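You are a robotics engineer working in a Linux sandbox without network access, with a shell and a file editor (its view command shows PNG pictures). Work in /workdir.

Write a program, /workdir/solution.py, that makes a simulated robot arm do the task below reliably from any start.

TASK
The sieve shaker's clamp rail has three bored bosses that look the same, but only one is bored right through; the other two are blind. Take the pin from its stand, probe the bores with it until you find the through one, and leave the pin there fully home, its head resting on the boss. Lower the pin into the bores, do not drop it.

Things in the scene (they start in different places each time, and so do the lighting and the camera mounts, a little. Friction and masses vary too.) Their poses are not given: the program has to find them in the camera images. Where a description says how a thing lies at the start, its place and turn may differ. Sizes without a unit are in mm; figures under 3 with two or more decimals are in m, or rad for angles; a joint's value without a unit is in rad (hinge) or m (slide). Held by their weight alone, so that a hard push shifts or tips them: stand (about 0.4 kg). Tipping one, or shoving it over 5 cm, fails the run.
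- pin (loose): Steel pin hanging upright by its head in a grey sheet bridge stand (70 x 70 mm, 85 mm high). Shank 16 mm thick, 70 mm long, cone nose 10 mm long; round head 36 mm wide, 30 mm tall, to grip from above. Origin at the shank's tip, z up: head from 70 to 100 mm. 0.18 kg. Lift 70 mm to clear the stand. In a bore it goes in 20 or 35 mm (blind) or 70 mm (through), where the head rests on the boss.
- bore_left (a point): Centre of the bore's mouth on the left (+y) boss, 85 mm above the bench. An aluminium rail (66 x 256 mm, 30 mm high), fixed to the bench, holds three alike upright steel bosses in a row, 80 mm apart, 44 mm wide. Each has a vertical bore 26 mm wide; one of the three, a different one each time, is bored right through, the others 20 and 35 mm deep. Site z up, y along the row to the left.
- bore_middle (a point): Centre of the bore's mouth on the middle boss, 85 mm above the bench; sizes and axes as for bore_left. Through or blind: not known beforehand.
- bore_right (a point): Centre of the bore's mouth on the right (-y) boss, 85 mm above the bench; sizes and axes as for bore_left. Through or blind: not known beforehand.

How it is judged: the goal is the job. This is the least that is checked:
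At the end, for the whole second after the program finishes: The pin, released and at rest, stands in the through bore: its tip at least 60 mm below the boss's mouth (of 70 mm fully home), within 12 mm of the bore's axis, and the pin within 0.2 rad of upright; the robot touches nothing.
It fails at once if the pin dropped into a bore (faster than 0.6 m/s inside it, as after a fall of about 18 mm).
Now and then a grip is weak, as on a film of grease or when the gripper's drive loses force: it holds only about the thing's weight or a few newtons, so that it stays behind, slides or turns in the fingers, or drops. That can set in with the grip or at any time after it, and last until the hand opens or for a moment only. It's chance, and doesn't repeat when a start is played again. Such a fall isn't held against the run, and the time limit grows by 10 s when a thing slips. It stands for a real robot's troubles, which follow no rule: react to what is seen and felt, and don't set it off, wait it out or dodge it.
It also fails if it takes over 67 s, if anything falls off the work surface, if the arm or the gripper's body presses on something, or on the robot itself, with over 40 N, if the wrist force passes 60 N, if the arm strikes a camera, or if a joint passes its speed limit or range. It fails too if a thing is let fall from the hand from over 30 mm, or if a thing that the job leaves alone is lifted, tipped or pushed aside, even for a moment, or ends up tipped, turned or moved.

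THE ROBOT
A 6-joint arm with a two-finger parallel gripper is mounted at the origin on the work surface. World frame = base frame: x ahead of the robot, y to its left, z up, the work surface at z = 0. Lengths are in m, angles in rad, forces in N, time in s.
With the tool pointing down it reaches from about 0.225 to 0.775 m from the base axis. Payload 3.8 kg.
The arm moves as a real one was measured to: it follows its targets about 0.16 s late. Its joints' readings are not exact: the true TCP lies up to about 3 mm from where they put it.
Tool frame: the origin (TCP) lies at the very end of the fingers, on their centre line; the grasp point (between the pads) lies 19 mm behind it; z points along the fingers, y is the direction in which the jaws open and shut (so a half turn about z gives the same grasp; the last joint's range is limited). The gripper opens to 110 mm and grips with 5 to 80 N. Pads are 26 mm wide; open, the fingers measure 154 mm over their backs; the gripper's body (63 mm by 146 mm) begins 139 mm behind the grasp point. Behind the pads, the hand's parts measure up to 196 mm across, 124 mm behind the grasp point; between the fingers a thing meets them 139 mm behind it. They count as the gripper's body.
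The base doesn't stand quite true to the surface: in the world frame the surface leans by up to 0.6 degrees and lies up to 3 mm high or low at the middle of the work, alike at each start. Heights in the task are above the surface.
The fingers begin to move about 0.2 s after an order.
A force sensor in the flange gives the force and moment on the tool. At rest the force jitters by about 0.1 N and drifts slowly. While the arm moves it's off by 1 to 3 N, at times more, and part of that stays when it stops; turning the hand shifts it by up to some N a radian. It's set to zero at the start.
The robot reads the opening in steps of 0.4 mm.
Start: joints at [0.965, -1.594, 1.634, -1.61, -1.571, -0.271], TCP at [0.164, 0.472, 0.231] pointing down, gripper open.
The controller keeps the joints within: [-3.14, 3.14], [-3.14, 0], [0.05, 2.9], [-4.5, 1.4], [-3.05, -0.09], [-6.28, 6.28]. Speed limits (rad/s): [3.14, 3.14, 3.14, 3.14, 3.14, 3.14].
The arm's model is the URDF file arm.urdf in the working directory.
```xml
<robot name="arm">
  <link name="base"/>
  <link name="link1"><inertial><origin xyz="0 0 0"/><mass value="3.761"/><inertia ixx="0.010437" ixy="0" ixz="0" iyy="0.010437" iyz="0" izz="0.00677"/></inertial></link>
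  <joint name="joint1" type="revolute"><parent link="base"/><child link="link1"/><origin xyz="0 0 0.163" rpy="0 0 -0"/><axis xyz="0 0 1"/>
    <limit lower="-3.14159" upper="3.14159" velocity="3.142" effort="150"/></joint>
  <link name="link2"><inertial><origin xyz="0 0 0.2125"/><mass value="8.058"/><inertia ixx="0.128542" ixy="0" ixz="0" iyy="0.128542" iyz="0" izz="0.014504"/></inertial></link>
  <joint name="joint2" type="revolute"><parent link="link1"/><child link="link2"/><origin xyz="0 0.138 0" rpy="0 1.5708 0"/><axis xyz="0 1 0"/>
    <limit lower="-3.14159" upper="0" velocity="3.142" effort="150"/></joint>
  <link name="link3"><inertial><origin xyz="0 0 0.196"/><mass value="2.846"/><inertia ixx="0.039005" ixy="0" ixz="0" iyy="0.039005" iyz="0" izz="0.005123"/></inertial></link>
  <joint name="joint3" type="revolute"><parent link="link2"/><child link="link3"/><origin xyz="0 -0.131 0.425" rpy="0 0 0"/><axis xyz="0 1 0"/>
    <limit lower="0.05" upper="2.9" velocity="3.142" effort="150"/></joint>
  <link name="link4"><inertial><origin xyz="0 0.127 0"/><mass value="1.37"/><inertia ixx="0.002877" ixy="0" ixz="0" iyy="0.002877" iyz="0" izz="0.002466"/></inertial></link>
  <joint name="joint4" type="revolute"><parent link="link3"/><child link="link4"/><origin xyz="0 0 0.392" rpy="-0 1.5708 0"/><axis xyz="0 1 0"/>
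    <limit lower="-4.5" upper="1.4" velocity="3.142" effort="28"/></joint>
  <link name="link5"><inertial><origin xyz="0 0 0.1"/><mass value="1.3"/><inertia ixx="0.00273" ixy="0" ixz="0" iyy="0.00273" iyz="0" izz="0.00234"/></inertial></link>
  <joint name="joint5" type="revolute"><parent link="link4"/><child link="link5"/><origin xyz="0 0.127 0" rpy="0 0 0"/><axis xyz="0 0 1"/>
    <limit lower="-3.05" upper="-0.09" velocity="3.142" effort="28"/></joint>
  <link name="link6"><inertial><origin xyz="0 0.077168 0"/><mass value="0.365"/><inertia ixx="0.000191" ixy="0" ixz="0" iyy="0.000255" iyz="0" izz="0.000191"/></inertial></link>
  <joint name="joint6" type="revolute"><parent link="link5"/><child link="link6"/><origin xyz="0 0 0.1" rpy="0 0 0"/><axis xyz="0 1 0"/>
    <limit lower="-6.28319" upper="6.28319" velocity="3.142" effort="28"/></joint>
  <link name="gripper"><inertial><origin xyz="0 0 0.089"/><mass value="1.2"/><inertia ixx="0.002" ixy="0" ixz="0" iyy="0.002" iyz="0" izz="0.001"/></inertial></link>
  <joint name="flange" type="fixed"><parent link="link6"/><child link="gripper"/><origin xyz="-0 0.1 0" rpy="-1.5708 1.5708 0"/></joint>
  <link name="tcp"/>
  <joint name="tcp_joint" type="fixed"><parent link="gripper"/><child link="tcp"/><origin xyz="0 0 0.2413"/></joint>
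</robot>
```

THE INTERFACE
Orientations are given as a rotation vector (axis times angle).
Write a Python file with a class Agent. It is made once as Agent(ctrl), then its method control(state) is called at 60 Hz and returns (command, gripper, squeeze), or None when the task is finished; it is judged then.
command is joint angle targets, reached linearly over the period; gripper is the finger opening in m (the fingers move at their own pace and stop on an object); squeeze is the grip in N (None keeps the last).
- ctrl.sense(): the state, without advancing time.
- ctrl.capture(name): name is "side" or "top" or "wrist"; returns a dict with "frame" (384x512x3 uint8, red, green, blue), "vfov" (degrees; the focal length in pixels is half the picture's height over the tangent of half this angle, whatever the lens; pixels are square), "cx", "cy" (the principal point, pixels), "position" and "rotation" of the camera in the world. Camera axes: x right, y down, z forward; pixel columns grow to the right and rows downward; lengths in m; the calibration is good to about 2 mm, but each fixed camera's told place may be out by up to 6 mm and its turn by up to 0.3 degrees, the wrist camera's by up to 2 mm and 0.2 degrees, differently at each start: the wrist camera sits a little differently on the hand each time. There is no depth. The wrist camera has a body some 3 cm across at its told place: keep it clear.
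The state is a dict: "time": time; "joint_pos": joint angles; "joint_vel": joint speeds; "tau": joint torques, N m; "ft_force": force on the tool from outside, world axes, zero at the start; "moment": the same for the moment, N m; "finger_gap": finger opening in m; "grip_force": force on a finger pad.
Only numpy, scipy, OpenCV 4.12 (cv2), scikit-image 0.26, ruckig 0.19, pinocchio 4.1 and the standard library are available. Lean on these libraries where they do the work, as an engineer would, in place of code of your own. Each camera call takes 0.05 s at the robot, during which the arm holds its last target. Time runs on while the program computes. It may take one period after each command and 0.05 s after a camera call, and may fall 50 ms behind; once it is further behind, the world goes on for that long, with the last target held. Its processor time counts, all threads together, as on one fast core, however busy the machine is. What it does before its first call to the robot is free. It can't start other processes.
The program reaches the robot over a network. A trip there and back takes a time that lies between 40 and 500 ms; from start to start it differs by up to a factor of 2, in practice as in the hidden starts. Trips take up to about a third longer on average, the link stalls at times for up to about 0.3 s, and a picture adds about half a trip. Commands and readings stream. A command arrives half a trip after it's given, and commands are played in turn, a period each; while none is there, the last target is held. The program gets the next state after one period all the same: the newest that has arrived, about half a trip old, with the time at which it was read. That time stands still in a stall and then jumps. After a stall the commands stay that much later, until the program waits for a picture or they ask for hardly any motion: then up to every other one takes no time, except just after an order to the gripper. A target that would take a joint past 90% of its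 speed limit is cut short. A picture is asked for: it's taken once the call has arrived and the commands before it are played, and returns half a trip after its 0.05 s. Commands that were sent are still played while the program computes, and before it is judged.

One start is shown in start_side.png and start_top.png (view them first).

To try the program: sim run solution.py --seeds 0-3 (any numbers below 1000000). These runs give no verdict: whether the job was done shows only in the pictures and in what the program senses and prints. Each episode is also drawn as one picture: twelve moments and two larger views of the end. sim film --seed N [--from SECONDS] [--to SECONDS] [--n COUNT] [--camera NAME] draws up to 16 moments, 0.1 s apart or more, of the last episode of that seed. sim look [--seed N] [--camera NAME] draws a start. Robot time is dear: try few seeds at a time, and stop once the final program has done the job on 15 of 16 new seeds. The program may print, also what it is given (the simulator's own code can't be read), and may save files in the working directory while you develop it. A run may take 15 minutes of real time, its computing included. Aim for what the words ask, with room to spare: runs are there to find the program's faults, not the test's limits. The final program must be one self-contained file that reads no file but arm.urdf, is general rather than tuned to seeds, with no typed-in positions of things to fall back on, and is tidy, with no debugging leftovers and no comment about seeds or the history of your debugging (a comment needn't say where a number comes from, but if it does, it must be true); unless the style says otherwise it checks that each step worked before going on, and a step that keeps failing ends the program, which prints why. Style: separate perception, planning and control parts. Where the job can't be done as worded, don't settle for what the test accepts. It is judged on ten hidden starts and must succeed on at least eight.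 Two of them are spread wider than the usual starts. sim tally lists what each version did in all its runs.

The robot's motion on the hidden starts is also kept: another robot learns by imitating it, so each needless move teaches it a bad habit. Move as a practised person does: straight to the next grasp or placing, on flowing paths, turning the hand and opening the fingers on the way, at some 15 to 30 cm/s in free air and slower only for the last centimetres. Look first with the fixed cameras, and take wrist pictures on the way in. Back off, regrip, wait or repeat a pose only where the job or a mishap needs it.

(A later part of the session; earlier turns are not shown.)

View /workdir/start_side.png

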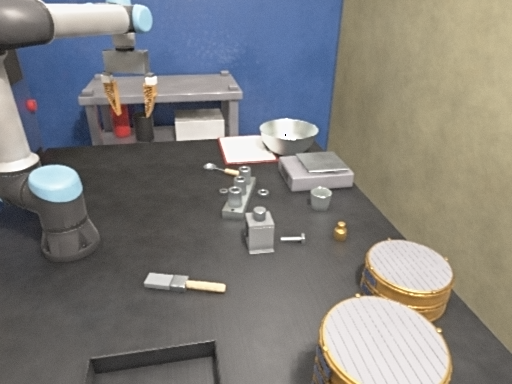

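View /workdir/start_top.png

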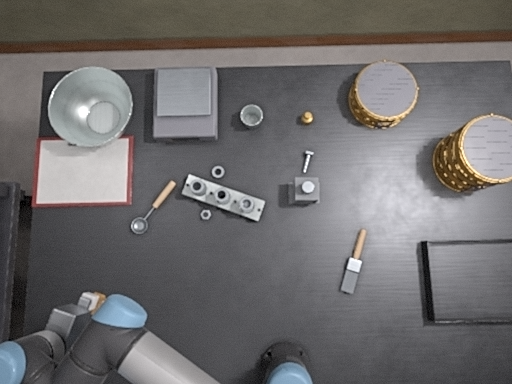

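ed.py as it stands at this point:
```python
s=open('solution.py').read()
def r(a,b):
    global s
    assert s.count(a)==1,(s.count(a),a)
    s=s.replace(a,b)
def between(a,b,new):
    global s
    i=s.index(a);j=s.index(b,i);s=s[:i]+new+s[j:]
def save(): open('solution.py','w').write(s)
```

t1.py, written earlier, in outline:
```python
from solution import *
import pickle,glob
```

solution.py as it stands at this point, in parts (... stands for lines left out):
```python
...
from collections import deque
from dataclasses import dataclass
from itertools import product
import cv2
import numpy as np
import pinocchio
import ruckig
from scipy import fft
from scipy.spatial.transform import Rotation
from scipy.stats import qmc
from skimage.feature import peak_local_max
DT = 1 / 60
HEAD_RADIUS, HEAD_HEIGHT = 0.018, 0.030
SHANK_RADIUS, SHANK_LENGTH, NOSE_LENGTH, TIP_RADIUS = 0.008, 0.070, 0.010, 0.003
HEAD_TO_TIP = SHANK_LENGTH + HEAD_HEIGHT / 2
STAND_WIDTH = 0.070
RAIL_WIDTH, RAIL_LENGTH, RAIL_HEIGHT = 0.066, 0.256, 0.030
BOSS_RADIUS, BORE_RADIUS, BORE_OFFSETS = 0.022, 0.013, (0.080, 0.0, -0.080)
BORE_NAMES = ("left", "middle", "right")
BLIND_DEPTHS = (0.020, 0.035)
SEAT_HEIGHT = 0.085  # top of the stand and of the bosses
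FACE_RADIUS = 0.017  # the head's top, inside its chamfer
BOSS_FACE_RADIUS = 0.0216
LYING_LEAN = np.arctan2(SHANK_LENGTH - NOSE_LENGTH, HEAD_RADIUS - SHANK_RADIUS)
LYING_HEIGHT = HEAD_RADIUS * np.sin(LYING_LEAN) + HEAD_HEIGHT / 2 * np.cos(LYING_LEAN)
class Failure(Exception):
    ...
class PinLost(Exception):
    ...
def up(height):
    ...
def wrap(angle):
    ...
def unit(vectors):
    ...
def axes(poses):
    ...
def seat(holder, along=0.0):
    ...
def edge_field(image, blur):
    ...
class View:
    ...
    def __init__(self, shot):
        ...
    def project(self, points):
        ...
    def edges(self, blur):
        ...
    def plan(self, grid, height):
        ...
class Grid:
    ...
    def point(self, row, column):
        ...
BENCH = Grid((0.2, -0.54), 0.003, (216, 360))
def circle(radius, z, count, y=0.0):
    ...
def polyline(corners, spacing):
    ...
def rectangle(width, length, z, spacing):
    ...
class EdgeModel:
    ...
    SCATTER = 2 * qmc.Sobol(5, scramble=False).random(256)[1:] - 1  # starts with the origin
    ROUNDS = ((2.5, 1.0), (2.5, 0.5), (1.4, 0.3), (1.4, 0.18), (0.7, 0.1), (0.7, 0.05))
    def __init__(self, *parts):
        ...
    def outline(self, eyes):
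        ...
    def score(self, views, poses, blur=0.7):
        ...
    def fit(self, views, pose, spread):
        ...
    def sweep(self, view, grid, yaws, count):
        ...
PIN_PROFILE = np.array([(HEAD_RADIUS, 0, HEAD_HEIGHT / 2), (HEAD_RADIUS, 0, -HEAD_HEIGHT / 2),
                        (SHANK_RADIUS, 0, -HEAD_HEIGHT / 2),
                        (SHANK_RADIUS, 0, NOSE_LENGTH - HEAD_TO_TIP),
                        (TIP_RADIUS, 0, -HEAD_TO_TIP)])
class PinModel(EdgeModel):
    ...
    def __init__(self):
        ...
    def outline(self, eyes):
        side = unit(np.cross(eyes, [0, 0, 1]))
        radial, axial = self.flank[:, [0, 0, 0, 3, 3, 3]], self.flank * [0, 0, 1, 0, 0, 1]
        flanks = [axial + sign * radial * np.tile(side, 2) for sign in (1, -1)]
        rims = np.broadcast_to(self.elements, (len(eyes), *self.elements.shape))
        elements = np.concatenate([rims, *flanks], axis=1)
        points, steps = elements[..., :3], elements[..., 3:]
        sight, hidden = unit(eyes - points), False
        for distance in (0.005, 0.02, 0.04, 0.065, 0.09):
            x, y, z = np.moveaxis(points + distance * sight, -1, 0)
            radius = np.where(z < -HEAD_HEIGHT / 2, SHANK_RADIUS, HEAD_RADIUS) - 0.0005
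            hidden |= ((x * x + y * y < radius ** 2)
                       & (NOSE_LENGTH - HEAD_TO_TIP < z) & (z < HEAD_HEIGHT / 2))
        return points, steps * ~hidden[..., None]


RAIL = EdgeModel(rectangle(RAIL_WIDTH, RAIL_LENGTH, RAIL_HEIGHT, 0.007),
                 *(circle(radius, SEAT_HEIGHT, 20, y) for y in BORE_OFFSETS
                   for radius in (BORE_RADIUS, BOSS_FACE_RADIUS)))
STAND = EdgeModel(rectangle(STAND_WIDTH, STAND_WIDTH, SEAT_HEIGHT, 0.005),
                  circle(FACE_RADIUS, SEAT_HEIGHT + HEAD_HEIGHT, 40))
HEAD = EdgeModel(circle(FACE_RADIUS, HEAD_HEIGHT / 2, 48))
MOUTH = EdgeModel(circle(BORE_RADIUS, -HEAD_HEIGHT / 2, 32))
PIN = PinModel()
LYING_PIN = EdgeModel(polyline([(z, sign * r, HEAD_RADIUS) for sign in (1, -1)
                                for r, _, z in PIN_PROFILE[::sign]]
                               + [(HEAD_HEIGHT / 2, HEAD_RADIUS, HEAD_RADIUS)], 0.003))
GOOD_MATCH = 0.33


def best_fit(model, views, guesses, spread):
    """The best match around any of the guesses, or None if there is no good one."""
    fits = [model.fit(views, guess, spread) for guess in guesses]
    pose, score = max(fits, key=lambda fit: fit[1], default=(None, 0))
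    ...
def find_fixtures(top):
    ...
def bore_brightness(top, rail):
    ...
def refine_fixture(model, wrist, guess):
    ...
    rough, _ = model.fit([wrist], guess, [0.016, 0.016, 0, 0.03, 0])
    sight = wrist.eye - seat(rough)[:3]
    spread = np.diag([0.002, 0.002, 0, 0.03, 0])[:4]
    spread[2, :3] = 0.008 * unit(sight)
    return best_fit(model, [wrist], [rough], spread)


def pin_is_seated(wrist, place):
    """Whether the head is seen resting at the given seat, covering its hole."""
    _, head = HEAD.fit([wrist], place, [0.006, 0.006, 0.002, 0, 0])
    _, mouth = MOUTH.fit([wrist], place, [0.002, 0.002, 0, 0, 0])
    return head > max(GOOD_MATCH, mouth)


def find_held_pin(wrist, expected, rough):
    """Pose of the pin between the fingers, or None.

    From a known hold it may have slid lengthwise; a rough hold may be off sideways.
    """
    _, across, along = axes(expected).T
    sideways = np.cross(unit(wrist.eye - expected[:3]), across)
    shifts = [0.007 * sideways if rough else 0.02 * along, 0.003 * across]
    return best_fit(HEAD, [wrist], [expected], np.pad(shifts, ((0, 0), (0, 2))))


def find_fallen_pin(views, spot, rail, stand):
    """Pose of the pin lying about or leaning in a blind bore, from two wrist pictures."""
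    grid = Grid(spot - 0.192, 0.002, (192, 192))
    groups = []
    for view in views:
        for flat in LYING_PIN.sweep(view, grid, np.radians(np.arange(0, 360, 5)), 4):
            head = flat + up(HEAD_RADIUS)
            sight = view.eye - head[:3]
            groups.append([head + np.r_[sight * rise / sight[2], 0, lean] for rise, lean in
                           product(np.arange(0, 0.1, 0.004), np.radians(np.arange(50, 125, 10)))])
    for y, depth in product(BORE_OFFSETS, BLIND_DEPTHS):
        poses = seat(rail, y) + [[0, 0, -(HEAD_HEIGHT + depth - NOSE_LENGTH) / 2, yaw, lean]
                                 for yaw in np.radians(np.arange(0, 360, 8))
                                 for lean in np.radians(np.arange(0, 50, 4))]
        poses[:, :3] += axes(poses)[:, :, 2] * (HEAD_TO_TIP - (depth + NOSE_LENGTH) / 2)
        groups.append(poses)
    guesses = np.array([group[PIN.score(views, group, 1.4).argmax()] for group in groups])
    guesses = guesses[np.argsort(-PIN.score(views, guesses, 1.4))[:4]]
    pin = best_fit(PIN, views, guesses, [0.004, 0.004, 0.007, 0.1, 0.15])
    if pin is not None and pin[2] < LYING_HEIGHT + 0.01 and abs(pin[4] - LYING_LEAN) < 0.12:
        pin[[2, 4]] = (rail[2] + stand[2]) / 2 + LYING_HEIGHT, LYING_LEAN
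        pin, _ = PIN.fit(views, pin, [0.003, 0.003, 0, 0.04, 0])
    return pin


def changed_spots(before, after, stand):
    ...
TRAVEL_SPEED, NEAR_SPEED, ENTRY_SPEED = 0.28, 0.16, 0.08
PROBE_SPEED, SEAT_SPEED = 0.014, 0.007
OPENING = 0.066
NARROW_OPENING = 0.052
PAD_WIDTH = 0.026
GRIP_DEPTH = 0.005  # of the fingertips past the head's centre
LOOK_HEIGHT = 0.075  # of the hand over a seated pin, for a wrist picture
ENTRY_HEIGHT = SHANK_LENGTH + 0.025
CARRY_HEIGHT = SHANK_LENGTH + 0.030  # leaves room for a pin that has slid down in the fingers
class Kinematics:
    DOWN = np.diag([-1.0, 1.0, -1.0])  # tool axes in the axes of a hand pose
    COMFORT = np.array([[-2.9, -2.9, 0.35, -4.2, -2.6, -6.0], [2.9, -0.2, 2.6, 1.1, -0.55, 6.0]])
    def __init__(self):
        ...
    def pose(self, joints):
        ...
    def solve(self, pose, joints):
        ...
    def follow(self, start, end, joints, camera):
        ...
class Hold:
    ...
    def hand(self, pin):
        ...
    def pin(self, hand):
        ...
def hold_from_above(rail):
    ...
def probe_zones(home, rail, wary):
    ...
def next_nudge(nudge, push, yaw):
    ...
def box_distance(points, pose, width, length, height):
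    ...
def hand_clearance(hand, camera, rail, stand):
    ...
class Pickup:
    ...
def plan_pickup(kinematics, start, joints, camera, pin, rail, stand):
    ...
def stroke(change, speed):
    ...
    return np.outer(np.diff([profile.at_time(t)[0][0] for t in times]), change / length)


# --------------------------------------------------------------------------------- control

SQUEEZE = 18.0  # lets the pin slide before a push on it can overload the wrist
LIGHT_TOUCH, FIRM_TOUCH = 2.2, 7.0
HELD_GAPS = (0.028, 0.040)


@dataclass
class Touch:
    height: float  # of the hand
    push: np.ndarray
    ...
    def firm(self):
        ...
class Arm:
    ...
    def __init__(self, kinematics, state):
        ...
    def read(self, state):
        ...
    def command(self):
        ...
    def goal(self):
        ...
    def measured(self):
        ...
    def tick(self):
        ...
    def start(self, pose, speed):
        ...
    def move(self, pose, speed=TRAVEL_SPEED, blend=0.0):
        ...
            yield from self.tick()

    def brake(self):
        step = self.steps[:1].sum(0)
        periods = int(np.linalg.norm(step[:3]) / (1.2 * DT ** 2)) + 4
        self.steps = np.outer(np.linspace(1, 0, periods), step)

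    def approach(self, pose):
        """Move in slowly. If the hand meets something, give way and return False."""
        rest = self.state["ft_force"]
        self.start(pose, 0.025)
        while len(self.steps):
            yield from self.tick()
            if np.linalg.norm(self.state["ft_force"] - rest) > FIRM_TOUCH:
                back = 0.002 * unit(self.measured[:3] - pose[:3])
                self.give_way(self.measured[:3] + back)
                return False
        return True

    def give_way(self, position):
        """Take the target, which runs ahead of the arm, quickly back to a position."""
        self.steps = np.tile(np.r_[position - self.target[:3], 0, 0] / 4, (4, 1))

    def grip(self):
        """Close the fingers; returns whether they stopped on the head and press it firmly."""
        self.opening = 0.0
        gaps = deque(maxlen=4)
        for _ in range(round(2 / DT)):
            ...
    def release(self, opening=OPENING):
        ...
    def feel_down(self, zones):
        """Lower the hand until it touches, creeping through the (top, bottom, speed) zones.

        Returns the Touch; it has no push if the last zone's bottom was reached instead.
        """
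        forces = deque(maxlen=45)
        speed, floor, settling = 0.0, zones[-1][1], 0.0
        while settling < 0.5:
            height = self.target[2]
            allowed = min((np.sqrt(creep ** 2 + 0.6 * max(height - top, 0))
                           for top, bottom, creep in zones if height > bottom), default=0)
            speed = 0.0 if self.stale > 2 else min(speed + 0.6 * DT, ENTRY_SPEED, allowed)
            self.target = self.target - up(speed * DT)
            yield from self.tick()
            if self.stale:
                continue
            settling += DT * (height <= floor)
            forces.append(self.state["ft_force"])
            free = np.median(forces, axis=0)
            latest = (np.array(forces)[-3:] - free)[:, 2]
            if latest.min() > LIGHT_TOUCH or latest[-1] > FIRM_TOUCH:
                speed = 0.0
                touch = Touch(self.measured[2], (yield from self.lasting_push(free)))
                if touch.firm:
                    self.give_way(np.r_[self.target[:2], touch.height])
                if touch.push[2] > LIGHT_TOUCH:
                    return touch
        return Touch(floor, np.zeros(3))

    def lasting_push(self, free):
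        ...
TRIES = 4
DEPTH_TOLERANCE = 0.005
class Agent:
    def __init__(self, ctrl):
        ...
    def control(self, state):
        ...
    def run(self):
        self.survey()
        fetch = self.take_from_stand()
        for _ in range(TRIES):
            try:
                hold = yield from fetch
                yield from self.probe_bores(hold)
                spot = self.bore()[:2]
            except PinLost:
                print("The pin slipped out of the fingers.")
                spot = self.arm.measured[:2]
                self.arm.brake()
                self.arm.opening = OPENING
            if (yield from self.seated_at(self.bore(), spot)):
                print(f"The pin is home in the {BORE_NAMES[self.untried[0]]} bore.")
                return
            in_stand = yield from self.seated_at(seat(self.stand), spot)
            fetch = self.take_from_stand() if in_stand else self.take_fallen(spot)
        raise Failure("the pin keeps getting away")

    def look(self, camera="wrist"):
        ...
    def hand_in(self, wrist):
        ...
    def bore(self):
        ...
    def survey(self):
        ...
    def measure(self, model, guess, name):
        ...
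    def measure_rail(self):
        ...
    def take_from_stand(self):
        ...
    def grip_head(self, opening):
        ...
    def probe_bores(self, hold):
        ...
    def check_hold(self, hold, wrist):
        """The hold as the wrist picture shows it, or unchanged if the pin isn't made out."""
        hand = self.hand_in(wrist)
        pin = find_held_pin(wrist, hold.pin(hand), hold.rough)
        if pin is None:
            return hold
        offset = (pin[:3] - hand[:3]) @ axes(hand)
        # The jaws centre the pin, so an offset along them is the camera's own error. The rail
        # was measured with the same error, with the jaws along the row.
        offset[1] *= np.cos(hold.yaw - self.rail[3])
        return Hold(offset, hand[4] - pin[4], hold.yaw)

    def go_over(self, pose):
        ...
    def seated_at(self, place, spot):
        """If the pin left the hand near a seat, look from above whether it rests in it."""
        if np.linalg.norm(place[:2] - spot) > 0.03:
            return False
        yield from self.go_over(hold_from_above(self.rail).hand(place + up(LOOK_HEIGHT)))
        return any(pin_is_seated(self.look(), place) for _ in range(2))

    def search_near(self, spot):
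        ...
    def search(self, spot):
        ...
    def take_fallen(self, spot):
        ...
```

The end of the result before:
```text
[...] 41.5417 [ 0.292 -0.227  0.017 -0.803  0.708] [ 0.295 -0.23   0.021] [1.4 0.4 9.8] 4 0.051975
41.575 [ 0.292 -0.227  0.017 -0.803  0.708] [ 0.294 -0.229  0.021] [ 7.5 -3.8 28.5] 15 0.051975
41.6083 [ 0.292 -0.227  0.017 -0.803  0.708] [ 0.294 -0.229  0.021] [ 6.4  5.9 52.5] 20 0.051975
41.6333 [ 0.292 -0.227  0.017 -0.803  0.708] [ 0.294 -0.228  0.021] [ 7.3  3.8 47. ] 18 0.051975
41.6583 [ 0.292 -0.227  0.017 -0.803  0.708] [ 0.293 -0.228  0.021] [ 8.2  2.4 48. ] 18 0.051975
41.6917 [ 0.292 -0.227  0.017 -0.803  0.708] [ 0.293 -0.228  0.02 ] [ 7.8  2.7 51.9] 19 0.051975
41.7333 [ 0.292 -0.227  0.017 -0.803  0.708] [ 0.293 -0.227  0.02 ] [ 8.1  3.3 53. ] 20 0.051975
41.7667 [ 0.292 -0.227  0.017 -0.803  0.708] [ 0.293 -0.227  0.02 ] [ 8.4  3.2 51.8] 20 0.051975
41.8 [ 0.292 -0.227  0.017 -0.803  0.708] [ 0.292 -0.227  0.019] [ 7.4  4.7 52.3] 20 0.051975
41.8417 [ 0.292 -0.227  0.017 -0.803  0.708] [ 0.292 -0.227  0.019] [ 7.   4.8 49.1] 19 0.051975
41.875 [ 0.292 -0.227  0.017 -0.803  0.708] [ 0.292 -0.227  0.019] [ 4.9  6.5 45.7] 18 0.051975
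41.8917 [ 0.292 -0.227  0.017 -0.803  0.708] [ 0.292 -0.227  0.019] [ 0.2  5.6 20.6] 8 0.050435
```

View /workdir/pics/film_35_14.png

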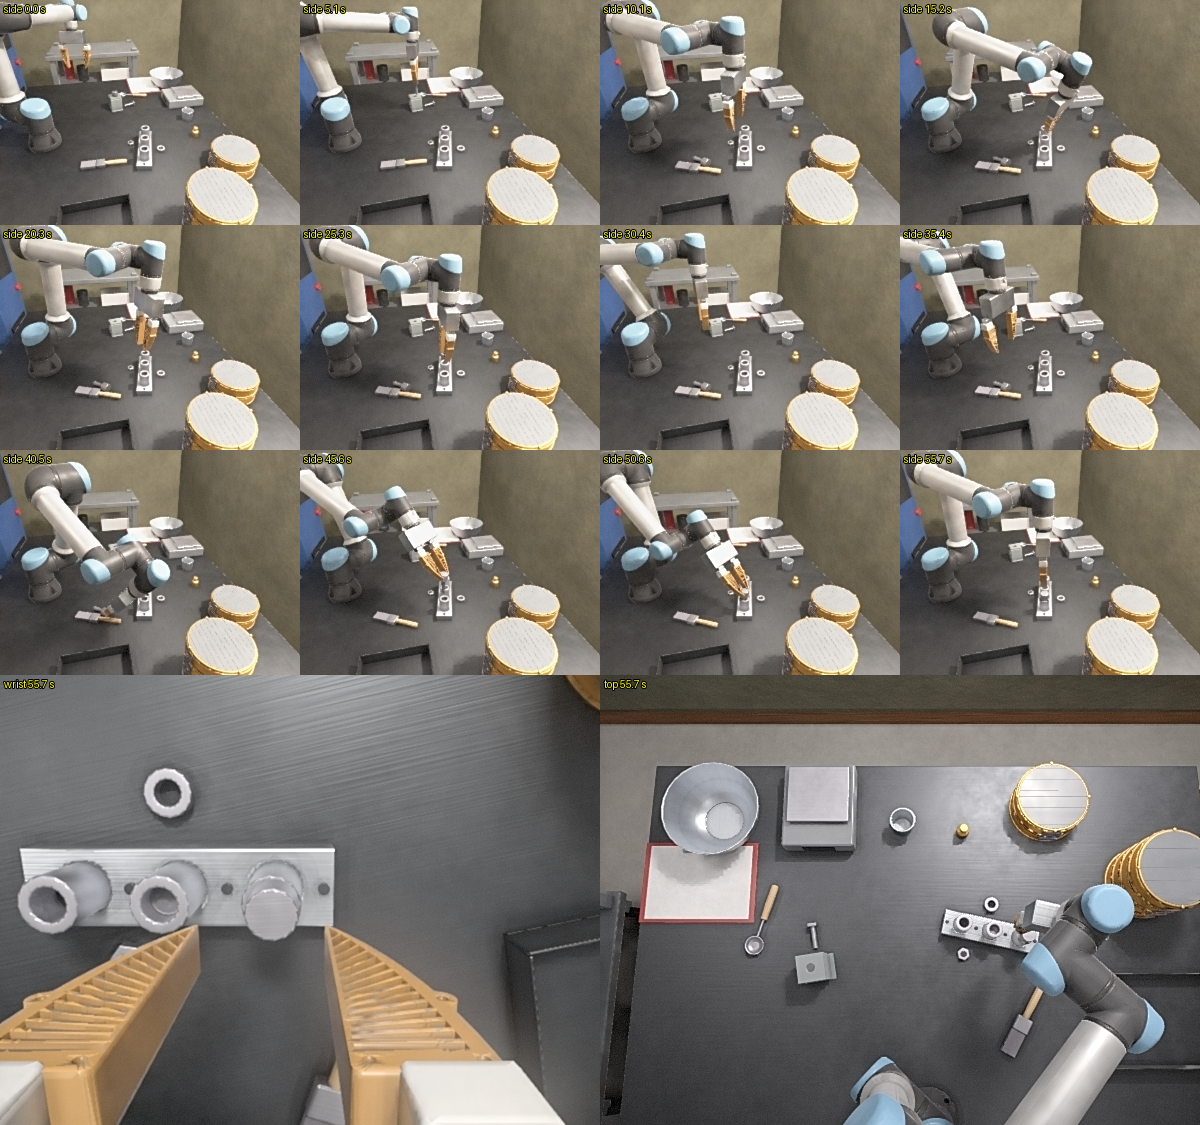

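```bash
cd /workdir; python3 - <<'E'
from ed import *
between("    def approach(","    def give_way",'''    def approach(self, pose):
        """Move in to a pose, creeping at the end, and stop short if the hand meets something."""
        back = unit(self.goal[:3] - pose[:3])
        yield from self.move(pose + np.r_[0.03 * back, 0, 0], ENTRY_SPEED, blend=0.001)
        self.start(pose, PROBE_SPEED)
        forces, settling = deque(maxlen=60), 0.0
        while settling < SETTLING_TIME:
            yield from self.tick()
            settling += DT * (len(self.steps) == 0 and not self.stale)
            forces.append(self.state["ft_force"])
            push = np.array(forces)[-3:].mean(0) - np.median(forces, axis=0)
            if np.linalg.norm(push) > FIRM_TOUCH / 2:
                self.give_way(self.measured[:3] + 0.002 * back)
                return

''')
r("while settling < 0.5:","while settling < SETTLING_TIME:")
r("HELD_GAPS = (","SETTLING_TIME = 0.4  # for the arm to catch up with its target and for that to be felt\nHELD_GAPS = (")
r('''def pin_is_seated(wrist, place):
    """Whether the head is seen resting at the given seat, covering its hole."""
    _, head = HEAD.fit([wrist], place, [0.006, 0.006, 0.002, 0, 0])
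    _, mouth = MOUTH.fit([wrist], place, [0.002, 0.002, 0, 0, 0])
    return head > max(GOOD_MATCH, mouth)
''','''def mouth_score(wrist, place):
    """How plainly an open bore is seen at a seat."""
    return MOUTH.fit([wrist], place, [0.002, 0.002, 0, 0, 0])[1]


def pin_is_seated(wrist, place):
    """Whether the head is seen resting at the given seat, covering its hole."""
    _, head = HEAD.fit([wrist], place, [0.006, 0.006, 0.002, 0, 0])
    return head > max(GOOD_MATCH, mouth_score(wrist, place))
''')
r("""    for y, depth in product(BORE_OFFSETS, BLIND_DEPTHS):
""","""    covered = [y for y in BORE_OFFSETS
               if max(mouth_score(view, seat(rail, y)) for view in views) < PLAIN_MATCH]
    for y, depth in product(covered, BLIND_DEPTHS):
""")
r("GOOD_MATCH = 0.33","GOOD_MATCH, PLAIN_MATCH = 0.33, 0.6")
r("spot) > 0.03:","spot) > 0.06:")
r("The pin slipped out of the fingers.","The pin is not between the fingers; looking for it.")
save()
E
cat > drop3.py <<'E'
class Agent(Agent):
    n=0
    def control(s,st):
        if s.n==0 and s.arm.holding and eval(COND):
            s.n=1; st=dict(st,finger_gap=0.0)
        return super().control(st)
E
sed -n '/^_pp/,$p' drop2.py >> drop3.py
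. mk.sh; mk "TAG='e';VERB=0;REV=1;COND='len(s.untried)==(2 if s.rail[1]>0 else 1)'" drop3.py; sim run dev.py --seeds 11-14; python3 - <<'E'
import pickle,glob,cv2,numpy as np
rows=[]
for f in sorted(glob.glob('data/re_*')):
    S=pickle.load(open(f,'rb'))[0];print(f,len(S))
    rows.append(np.hstack([S[min(i,len(S)-1)][1]['frame'][:300,:,::-1] for i in (4,5,6,-1)]))
cv2.imwrite('m.png',np.vstack(rows))
E
```

View /workdir/m.png

```text
seed 11: ran (41.97 s, 1.17 s of it while the program computed)
  peaks (forces smoothed over 0.04 s; joint_speed as a share of its limit): {'wrist_N': 24.77, 'joint_speed': 0.36}
  printed:
    data/re_432_532.pkl bright [38. 94. 57.] rail [ 0.4323 -0.2097 -0.3737] stand [0.5321 0.0852]
      hold [ 0.  -1.   6.8] 0.0 t 6.9667
    The pin goes 16 mm into the middle bore.
    The pin goes 31 mm into the right bore.
    The pin is not between the fingers; looking for it.
      pin [ 0.4276 -0.2738  0.1276  0.5436  0.3866] plan (array([ 0.426 , -0.2748,  0.123 ,  0.5436,  0.3866]), np.float64(-0.0), np.float64(0.54))
      hold [-3.4 -0.1  6.4] 0.0 t 30.9
    The pin goes 72 mm into the left bore.
    The pin is home in the left bore.
      scores RAIL:0.78 STAND:0.59 STAND:0.31 STAND:0.28 STAND:0.69 STAND:0.70 RAIL:0.65 RAIL:0.65 HEAD:0.50 MOUTH:0.29 MOUTH:0.79 MOUTH:0.74 MOUTH:0.76 MOUTH:0.33 MOUTH:0.46 PIN:0.20 PIN:0.20 PIN:0.27 PIN:0.28 MOUTH:0.26 MOUTH:0.80 MOUTH:0.79 MOUTH:0.76 MOUTH:0.51 MOUTH:0.55 PIN:0.44 PIN:0.34 PIN:0.22 PIN:0.20 HEAD:0.71 HEAD:0.68 MOUTH:0.24
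seed 12: ran (35.39 s, 0.78 s of it while the program computed)
  peaks (forces smoothed over 0.04 s; joint_speed as a share of its limit): {'wrist_N': 23.58, 'joint_speed': 0.37}
  printed:
    data/re_488_495.pkl bright [64. 26. 93.] rail [ 0.4884  0.2105 -0.2565] stand [ 0.4951 -0.0613]
      hold [0.  0.4 6.2] 0.0 t 6.7917
    The pin goes 22 mm into the right bore.
    The pin is not between the fingers; looking for it.
      pin [0.4697 0.1276 0.1493 2.1544 0.0338] plan (array([ 0.4698,  0.1275,  0.1443, -0.9871, -0.0338]), np.float64(0.0), np.float64(-0.99))
      hold [-0.1  0.2  5. ] 0.0 t 18.95
    The pin goes 39 mm into the left bore.
    The pin goes 74 mm into the middle bore.
    The pin is home in the middle bore.
      scores RAIL:0.76 STAND:0.70 STAND:0.31 STAND:0.40 STAND:0.66 STAND:0.67 RAIL:0.62 RAIL:0.65 HEAD:0.46 MOUTH:0.84 MOUTH:0.58 MOUTH:0.85 MOUTH:0.84 MOUTH:0.38 MOUTH:0.19 PIN:0.53 PIN:0.30 PIN:0.52 PIN:0.26 HEAD:0.55 HEAD:0.62 MOUTH:0.21
seed 13: ran (35.03 s, 0.86 s of it while the program computed)
  peaks (forces smoothed over 0.04 s; joint_speed as a share of its limit): {'wrist_N': 27.21, 'joint_speed': 0.32}
  printed:
    data/re_500_586.pkl bright [119.  51.  85.] rail [ 0.5004  0.206  -0.2014] stand [ 0.587 -0.085]
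      hold [-0.  -0.4  6.8] 0.0 t 7.4583
    The pin goes 22 mm into the left bore.
    The pin is not between the fingers; looking for it.
      pin [ 0.5112  0.2781  0.1531  3.6713 -0.0475] plan (array([0.511 , 0.2779, 0.1481, 0.5297, 0.0475]), np.float64(0.0), np.float64(0.53))
      hold [ 0.  -0.1  5. ] 0.0 t 18.9417
    The pin goes 37 mm into the right bore.
    The pin goes 71 mm into the middle bore.
    The pin is home in the middle bore.
      scores RAIL:0.73 STAND:0.60 STAND:0.35 STAND:0.38 STAND:0.63 STAND:0.64 RAIL:0.57 RAIL:0.58 HEAD:0.40 MOUTH:0.29 MOUTH:0.21 MOUTH:0.19 MOUTH:0.85 MOUTH:0.13 MOUTH:0.46 PIN:0.51 PIN:0.44 PIN:0.30 PIN:0.30 HEAD:0.51 HEAD:0.52 MOUTH:0.13
seed 14: ran (31.1 s, 0.79 s of it while the program computed)
  peaks (forces smoothed over 0.04 s; joint_speed as a share of its limit): {'wrist_N': 21.34, 'joint_speed': 0.3}
  printed:
    data/re_481_379.pkl bright [41. 85. 39.] rail [ 0.4819 -0.1655 -0.2137] stand [0.3797 0.3055]
      hold [ 0.  -0.2  4.6] 0.0 t 6.6167
    The pin goes 19 mm into the middle bore.
    The pin goes 34 mm into the left bore.
    The pin is not between the fingers; looking for it.
      pin [ 0.4971 -0.0932  0.1398  3.5444  0.005 ] plan (array([ 0.4972, -0.0932,  0.1348,  0.4028, -0.005 ]), np.float64(0.0), np.float64(0.4))
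      hold [ 0.4 -0.2  4.8] 0.0 t 21.0167
    The pin goes 68 mm into the right bore.
    The pin is home in the right bore.
      scores RAIL:0.72 STAND:0.67 STAND:0.38 STAND:0.27 STAND:0.61 STAND:0.63 RAIL:0.63 RAIL:0.65 HEAD:0.58 MOUTH:0.14 MOUTH:0.18 MOUTH:0.79 MOUTH:0.76 MOUTH:0.85 MOUTH:0.85 PIN:0.48 PIN:0.38 PIN:0.23 PIN:0.25 HEAD:0.55 HEAD:0.52 MOUTH:0.18
seed 11 drawn, picture: /workdir/pics/film_39_11.png
seed 12 drawn, picture: /workdir/pics/film_39_12.png
seed 13 drawn, picture: /workdir/pics/film_39_13.png
seed 14 drawn, picture: /workdir/pics/film_39_14.png
4 run
data/re_432_532.pkl 11
data/re_481_379.pkl 8
data/re_488_495.pkl 8
data/re_500_586.pkl 8
```

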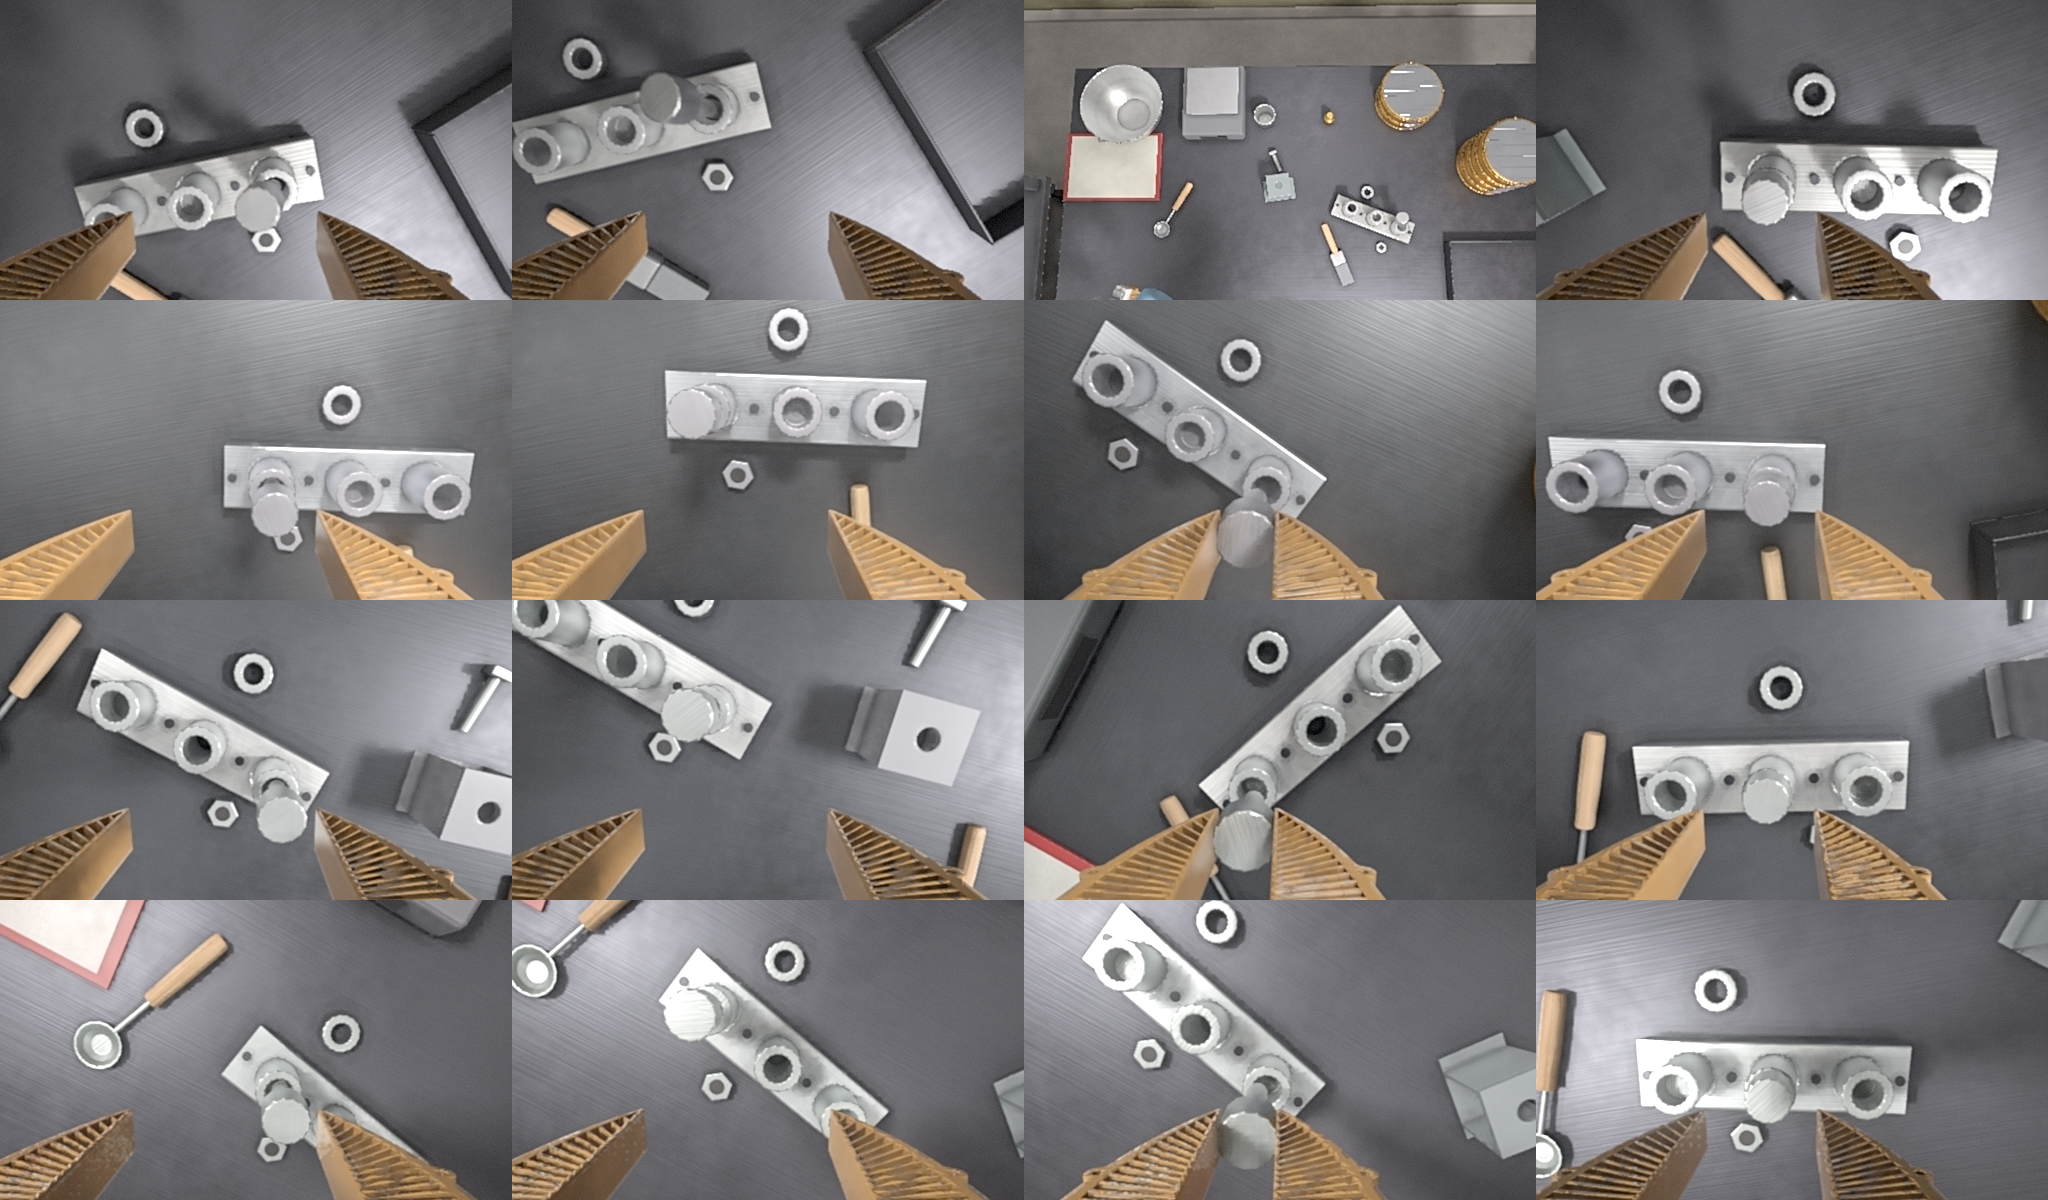

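```bash
cd /workdir; python3 - <<'E'
from ed import *
between("def pin_is_seated","def find_held_pin",'''def pin_is_seated(wrist, place):
    """Whether the head is seen resting at the seat, rather than raised over it or missing."""
    _, head = HEAD.fit([wrist], place, [0.005, 0.005, 0.002, 0, 0])
    raised = [HEAD.fit([wrist], place + up(SHANK_LENGTH - depth), [0.01, 0.01, 0.002, 0, 0])[1]
              for depth in BLIND_DEPTHS]
    return head > max(GOOD_MATCH, mouth_score(wrist, place), *raised)


''')
r("""    if pin is not None and pin[2] < LYING""","""    if pin is None:
        return None
    if abs(pin[4]) < 0.06:  # upright on its tip, so any yaw will do
        pin[3:] = rail[3:]
    elif pin[2] < LYING""")
save()
E
cat > t3.py <<'E'
from t1 import *
for f in sorted(glob.glob('data/r[acde]_*')):
    S,L,rail,stand,un,EV=pickle.load(open(f,'rb'))
    if 'rc_568' in f: continue
    for i in [-1]+([4,5] if 're_' in f else []):
        v=View(S[i][1]);pl=seat(rail,BORE_OFFSETS[un[0]])
        if i>0:
            p=max((x for x in EV if x[0]=='PIN'),key=lambda x:x[2])[1];pl=min((seat(rail,y) for y in BORE_OFFSETS),key=lambda b:np.linalg.norm(b[:2]-p[:2]))
        print(f,i,pin_is_seated(v,pl),np.round([HEAD.fit([v],pl,[.005,.005,.002,0,0])[1]]+[HEAD.fit([v],pl+up(.07-d),[.01,.01,.002,0,0])[1] for d in BLIND_DEPTHS],2), 'stand',pin_is_seated(View(S[2][1]),seat(stand)))
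E
python3 t3.py
```

```text
data/ra_88424795.pkl -1 True [0.65 0.2  0.53] stand True
data/ra_88424797.pkl -1 True [0.45 0.21 0.44] stand True
data/rc_477_623.pkl -1 True [0.68 0.26 0.45] stand True
data/rc_493_644.pkl -1 True [0.52 0.17 0.46] stand True
data/rc_580_520.pkl -1 True [0.71 0.42 0.49] stand True
data/rd_432_532.pkl -1 True [0.69 0.37 0.43] stand True
data/rd_481_379.pkl -1 True [0.5  0.25 0.44] stand True
data/rd_488_495.pkl -1 True [0.63 0.41 0.44] stand True
data/rd_500_586.pkl -1 True [0.51 0.14 0.17] stand True
data/rd_602_423.pkl -1 False [0.44 0.38 0.47] stand True
data/rd_673_556.pkl -1 True [0.58 0.42 0.46] stand True
data/re_432_532.pkl -1 True [0.68 0.42 0.48] stand True
data/re_432_532.pkl 4 False [0.26 0.15 0.61] stand True
data/re_432_532.pkl 5 False [0.35 0.39 0.42] stand True
data/re_481_379.pkl -1 True [0.51 0.42 0.4 ] stand True
data/re_481_379.pkl 4 False [0.26 0.5  0.58] stand True
data/re_481_379.pkl 5 False [0.39 0.54 0.59] stand True
data/re_488_495.pkl -1 True [0.62 0.4  0.4 ] stand True
data/re_488_495.pkl 4 False [0.29 0.71 0.6 ] stand True
data/re_488_495.pkl 5 False [0.27 0.61 0.49] stand True
data/re_500_586.pkl -1 True [0.52 0.4  0.46] stand True
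data/re_500_586.pkl 4 False [0.23 0.62 0.58] stand True
data/re_500_586.pkl 5 False [0.32 0.59 0.62] stand True
```

```bash
cd /workdir; python3 - <<'E'
from ed import *
r("""    return head > max(GOOD_MATCH, mouth_score(wrist, place), *raised)
""","""    # A boss's rim half matches a raised head, so that reading must win clearly.
    return head > max(GOOD_MATCH, mouth_score(wrist, place), max(raised) - 0.15)
""")
save()
E
python3 t3.py | awk '{print $2,$3}' | sort | uniq -c; . mk.sh; mk "TAG='f';VERB=0;REV=0"; sim run dev.py --seeds 100-109 | grep -v drawn
```

```text
     15 -1 True
      4 4 False
      4 5 False
seed 100: ran (15.6 s, 0.19 s of it while the program computed)
  peaks (forces smoothed over 0.04 s; joint_speed as a share of its limit): {'wrist_N': 15.94, 'joint_speed': 0.24}
  printed:
    data/rf_530_583.pkl bright [96. 57. 66.] rail [ 0.5307  0.2306 -0.3998] stand [ 0.5836 -0.272 ]
      hold [0.  0.1 4.2] 0.0 t 8.5417
    The pin goes 69 mm into the middle bore.
    The pin is home in the middle bore.
      scores RAIL:0.71 STAND:0.68 STAND:0.33 STAND:0.29 STAND:0.56 STAND:0.55 RAIL:0.65 RAIL:0.65 HEAD:0.60 HEAD:0.70 HEAD:0.24 HEAD:0.36 MOUTH:0.25
seed 101: ran (15.21 s, 0.17 s of it while the program computed)
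  peaks (forces smoothed over 0.04 s; joint_speed as a share of its limit): {'wrist_N': 22.85, 'joint_speed': 0.22}
  printed:
    data/rf_499_612.pkl bright [64.  7. 81.] rail [0.4997 0.1594 0.2187] stand [ 0.6121 -0.1407]
      hold [-0.  -0.6  5.5] 0.0 t 7.7083
    The pin goes 70 mm into the middle bore.
    The pin is home in the middle bore.
      scores RAIL:0.74 STAND:0.63 STAND:0.32 STAND:0.34 STAND:0.72 STAND:0.73 RAIL:0.62 RAIL:0.64 HEAD:0.49 HEAD:0.65 HEAD:0.38 HEAD:0.49 MOUTH:0.25
seed 102: ran (13.88 s, 0.17 s of it while the program computed)
  peaks (forces smoothed over 0.04 s; joint_speed as a share of its limit): {'wrist_N': 20.27, 'joint_speed': 0.19}
  printed:
    data/rf_468_637.pkl bright [96. 48. 76.] rail [ 0.4681 -0.0916 -0.1599] stand [0.6377 0.1239]
      hold [-0.   0.2  6.4] 0.0 t 6.4833
    The pin goes 67 mm into the middle bore.
    The pin is home in the middle bore.
      scores RAIL:0.69 STAND:0.60 STAND:0.39 STAND:0.25 STAND:0.65 STAND:0.65 RAIL:0.60 RAIL:0.60 HEAD:0.47 HEAD:0.57 HEAD:0.37 HEAD:0.38 MOUTH:0.15
seed 103: ran (14.62 s, 0.17 s of it while the program computed)
  peaks (forces smoothed over 0.04 s; joint_speed as a share of its limit): {'wrist_N': 16.46, 'joint_speed': 0.26}
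  printed:
    data/rf_507_428.pkl bright [ 16.  76. 110.] rail [0.5072 0.1302 0.296 ] stand [ 0.4282 -0.0678]
      hold [0.  0.2 3.5] 0.0 t 7.0
    The pin goes 72 mm into the left bore.
    The pin is home in the left bore.
      scores RAIL:0.72 STAND:0.72 STAND:0.33 STAND:0.30 STAND:0.49 STAND:0.51 RAIL:0.62 RAIL:0.63 HEAD:0.47 HEAD:0.53 HEAD:0.41 HEAD:0.46 MOUTH:0.20
seed 104: ran (14.7 s, 0.15 s of it while the program computed)
  peaks (forces smoothed over 0.04 s; joint_speed as a share of its limit): {'wrist_N': 18.95, 'joint_speed': 0.19}
  printed:
    data/rf_507_544.pkl bright [52. 75. 49.] rail [ 0.5077 -0.1728 -0.2953] stand [0.5448 0.0973]
      hold [-0.   1.4  5.1] 0.0 t 6.925
    The pin goes 71 mm into the right bore.
    The pin is home in the right bore.
      scores RAIL:0.73 STAND:0.60 STAND:0.34 STAND:0.37 STAND:0.66 STAND:0.67 RAIL:0.63 RAIL:0.65 HEAD:0.34 HEAD:0.53 HEAD:0.22 HEAD:0.43 MOUTH:0.19
seed 105: ran (21.76 s, 0.16 s of it while the program computed)
  peaks (forces smoothed over 0.04 s; joint_speed as a share of its limit): {'wrist_N': 25.28, 'joint_speed': 0.18}
  printed:
    data/rf_606_617.pkl bright [43. 77. 49.] rail [ 0.606  -0.1722 -0.0023] stand [0.6172 0.15  ]
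    The pin is not between the fingers; looking for it.
      hold [-0.  -0.5  4.4] 0.0 t 9.5833
    The pin goes 38 mm into the left bore.
    The pin goes 72 mm into the right bore.
    The pin is home in the right bore.
      scores RAIL:0.71 STAND:0.65 STAND:0.33 STAND:0.28 STAND:0.65 STAND:0.65 HEAD:0.73 HEAD:0.45 HEAD:0.47 MOUTH:0.27 STAND:0.71 STAND:0.73 RAIL:0.60 RAIL:0.62 HEAD:0.57 HEAD:0.65 HEAD:0.21 HEAD:0.48 MOUTH:0.29
seed 106: ran (13.8 s, 0.16 s of it while the program computed)
  peaks (forces smoothed over 0.04 s; joint_speed as a share of its limit): {'wrist_N': 15.72, 'joint_speed': 0.21}
  printed:
    data/rf_645_466.pkl bright [58. 43. 90.] rail [ 0.6458 -0.0121 -0.1571] stand [0.4664 0.0974]
      hold [-0.   0.9  5.6] 0.0 t 6.5083
    The pin goes 69 mm into the middle bore.
    The pin is home in the middle bore.
      scores RAIL:0.73 STAND:0.56 STAND:0.29 STAND:0.38 STAND:0.69 STAND:0.70 RAIL:0.58 RAIL:0.61 HEAD:0.42 HEAD:0.58 HEAD:0.38 HEAD:0.43 MOUTH:0.14
seed 107: ran (14.33 s, 0.16 s of it while the program computed)
  peaks (forces smoothed over 0.04 s; joint_speed as a share of its limit): {'wrist_N': 12.14, 'joint_speed': 0.19}
  printed:
    data/rf_632_462.pkl bright [136.  89.  73.] rail [ 0.6329 -0.1828  0.184 ] stand [0.4621 0.2177]
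      hold [0.  0.5 6.4] 0.0 t 7.1833
    The pin goes 69 mm into the right bore.
    The pin is home in the right bore.
      scores RAIL:0.73 STAND:0.63 STAND:0.29 STAND:0.27 STAND:0.79 STAND:0.79 RAIL:0.66 RAIL:0.67 HEAD:0.51 HEAD:0.62 HEAD:0.22 HEAD:0.39 MOUTH:0.29
seed 108: ran (20.02 s, 0.12 s of it while the program computed)
  peaks (forces smoothed over 0.04 s; joint_speed as a share of its limit): {'wrist_N': 18.07, 'joint_speed': 0.21}
  printed:
    data/rf_521_404.pkl bright [93. 46. 56.] rail [ 0.5218 -0.2592 -0.1183] stand [0.404  0.1883]
    The pin is not between the fingers; looking for it.
      hold [0.  1.6 5.3] 0.0 t 9.4
    The pin goes 36 mm into the middle bore.
    The pin goes 70 mm into the right bore.
    The pin is home in the right bore.
      scores RAIL:0.69 STAND:0.66 STAND:0.32 STAND:0.28 STAND:0.69 STAND:0.69 HEAD:0.77 HEAD:0.41 HEAD:0.52 MOUTH:0.30 STAND:0.70 STAND:0.70 RAIL:0.62 RAIL:0.63 HEAD:0.54 HEAD:0.62 HEAD:0.41 HEAD:0.50 MOUTH:0.26
seed 109: ran (13.94 s, 0.17 s of it while the program computed)
  peaks (forces smoothed over 0.04 s; joint_speed as a share of its limit): {'wrist_N': 12.71, 'joint_speed': 0.27}
  printed:
    data/rf_459_417.pkl bright [ 67. 118.  12.] rail [ 0.459   0.1802 -0.129 ] stand [ 0.4177 -0.1142]
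      hold [ 0.  -1.5  6.6] 0.0 t 6.7667
    The pin goes 67 mm into the right bore.
    The pin is home in the right bore.
      scores RAIL:0.73 STAND:0.80 STAND:0.32 STAND:0.30 STAND:0.71 STAND:0.72 RAIL:0.63 RAIL:0.63 HEAD:0.50 HEAD:0.62 HEAD:0.42 HEAD:0.44 MOUTH:0.17
10 run
```

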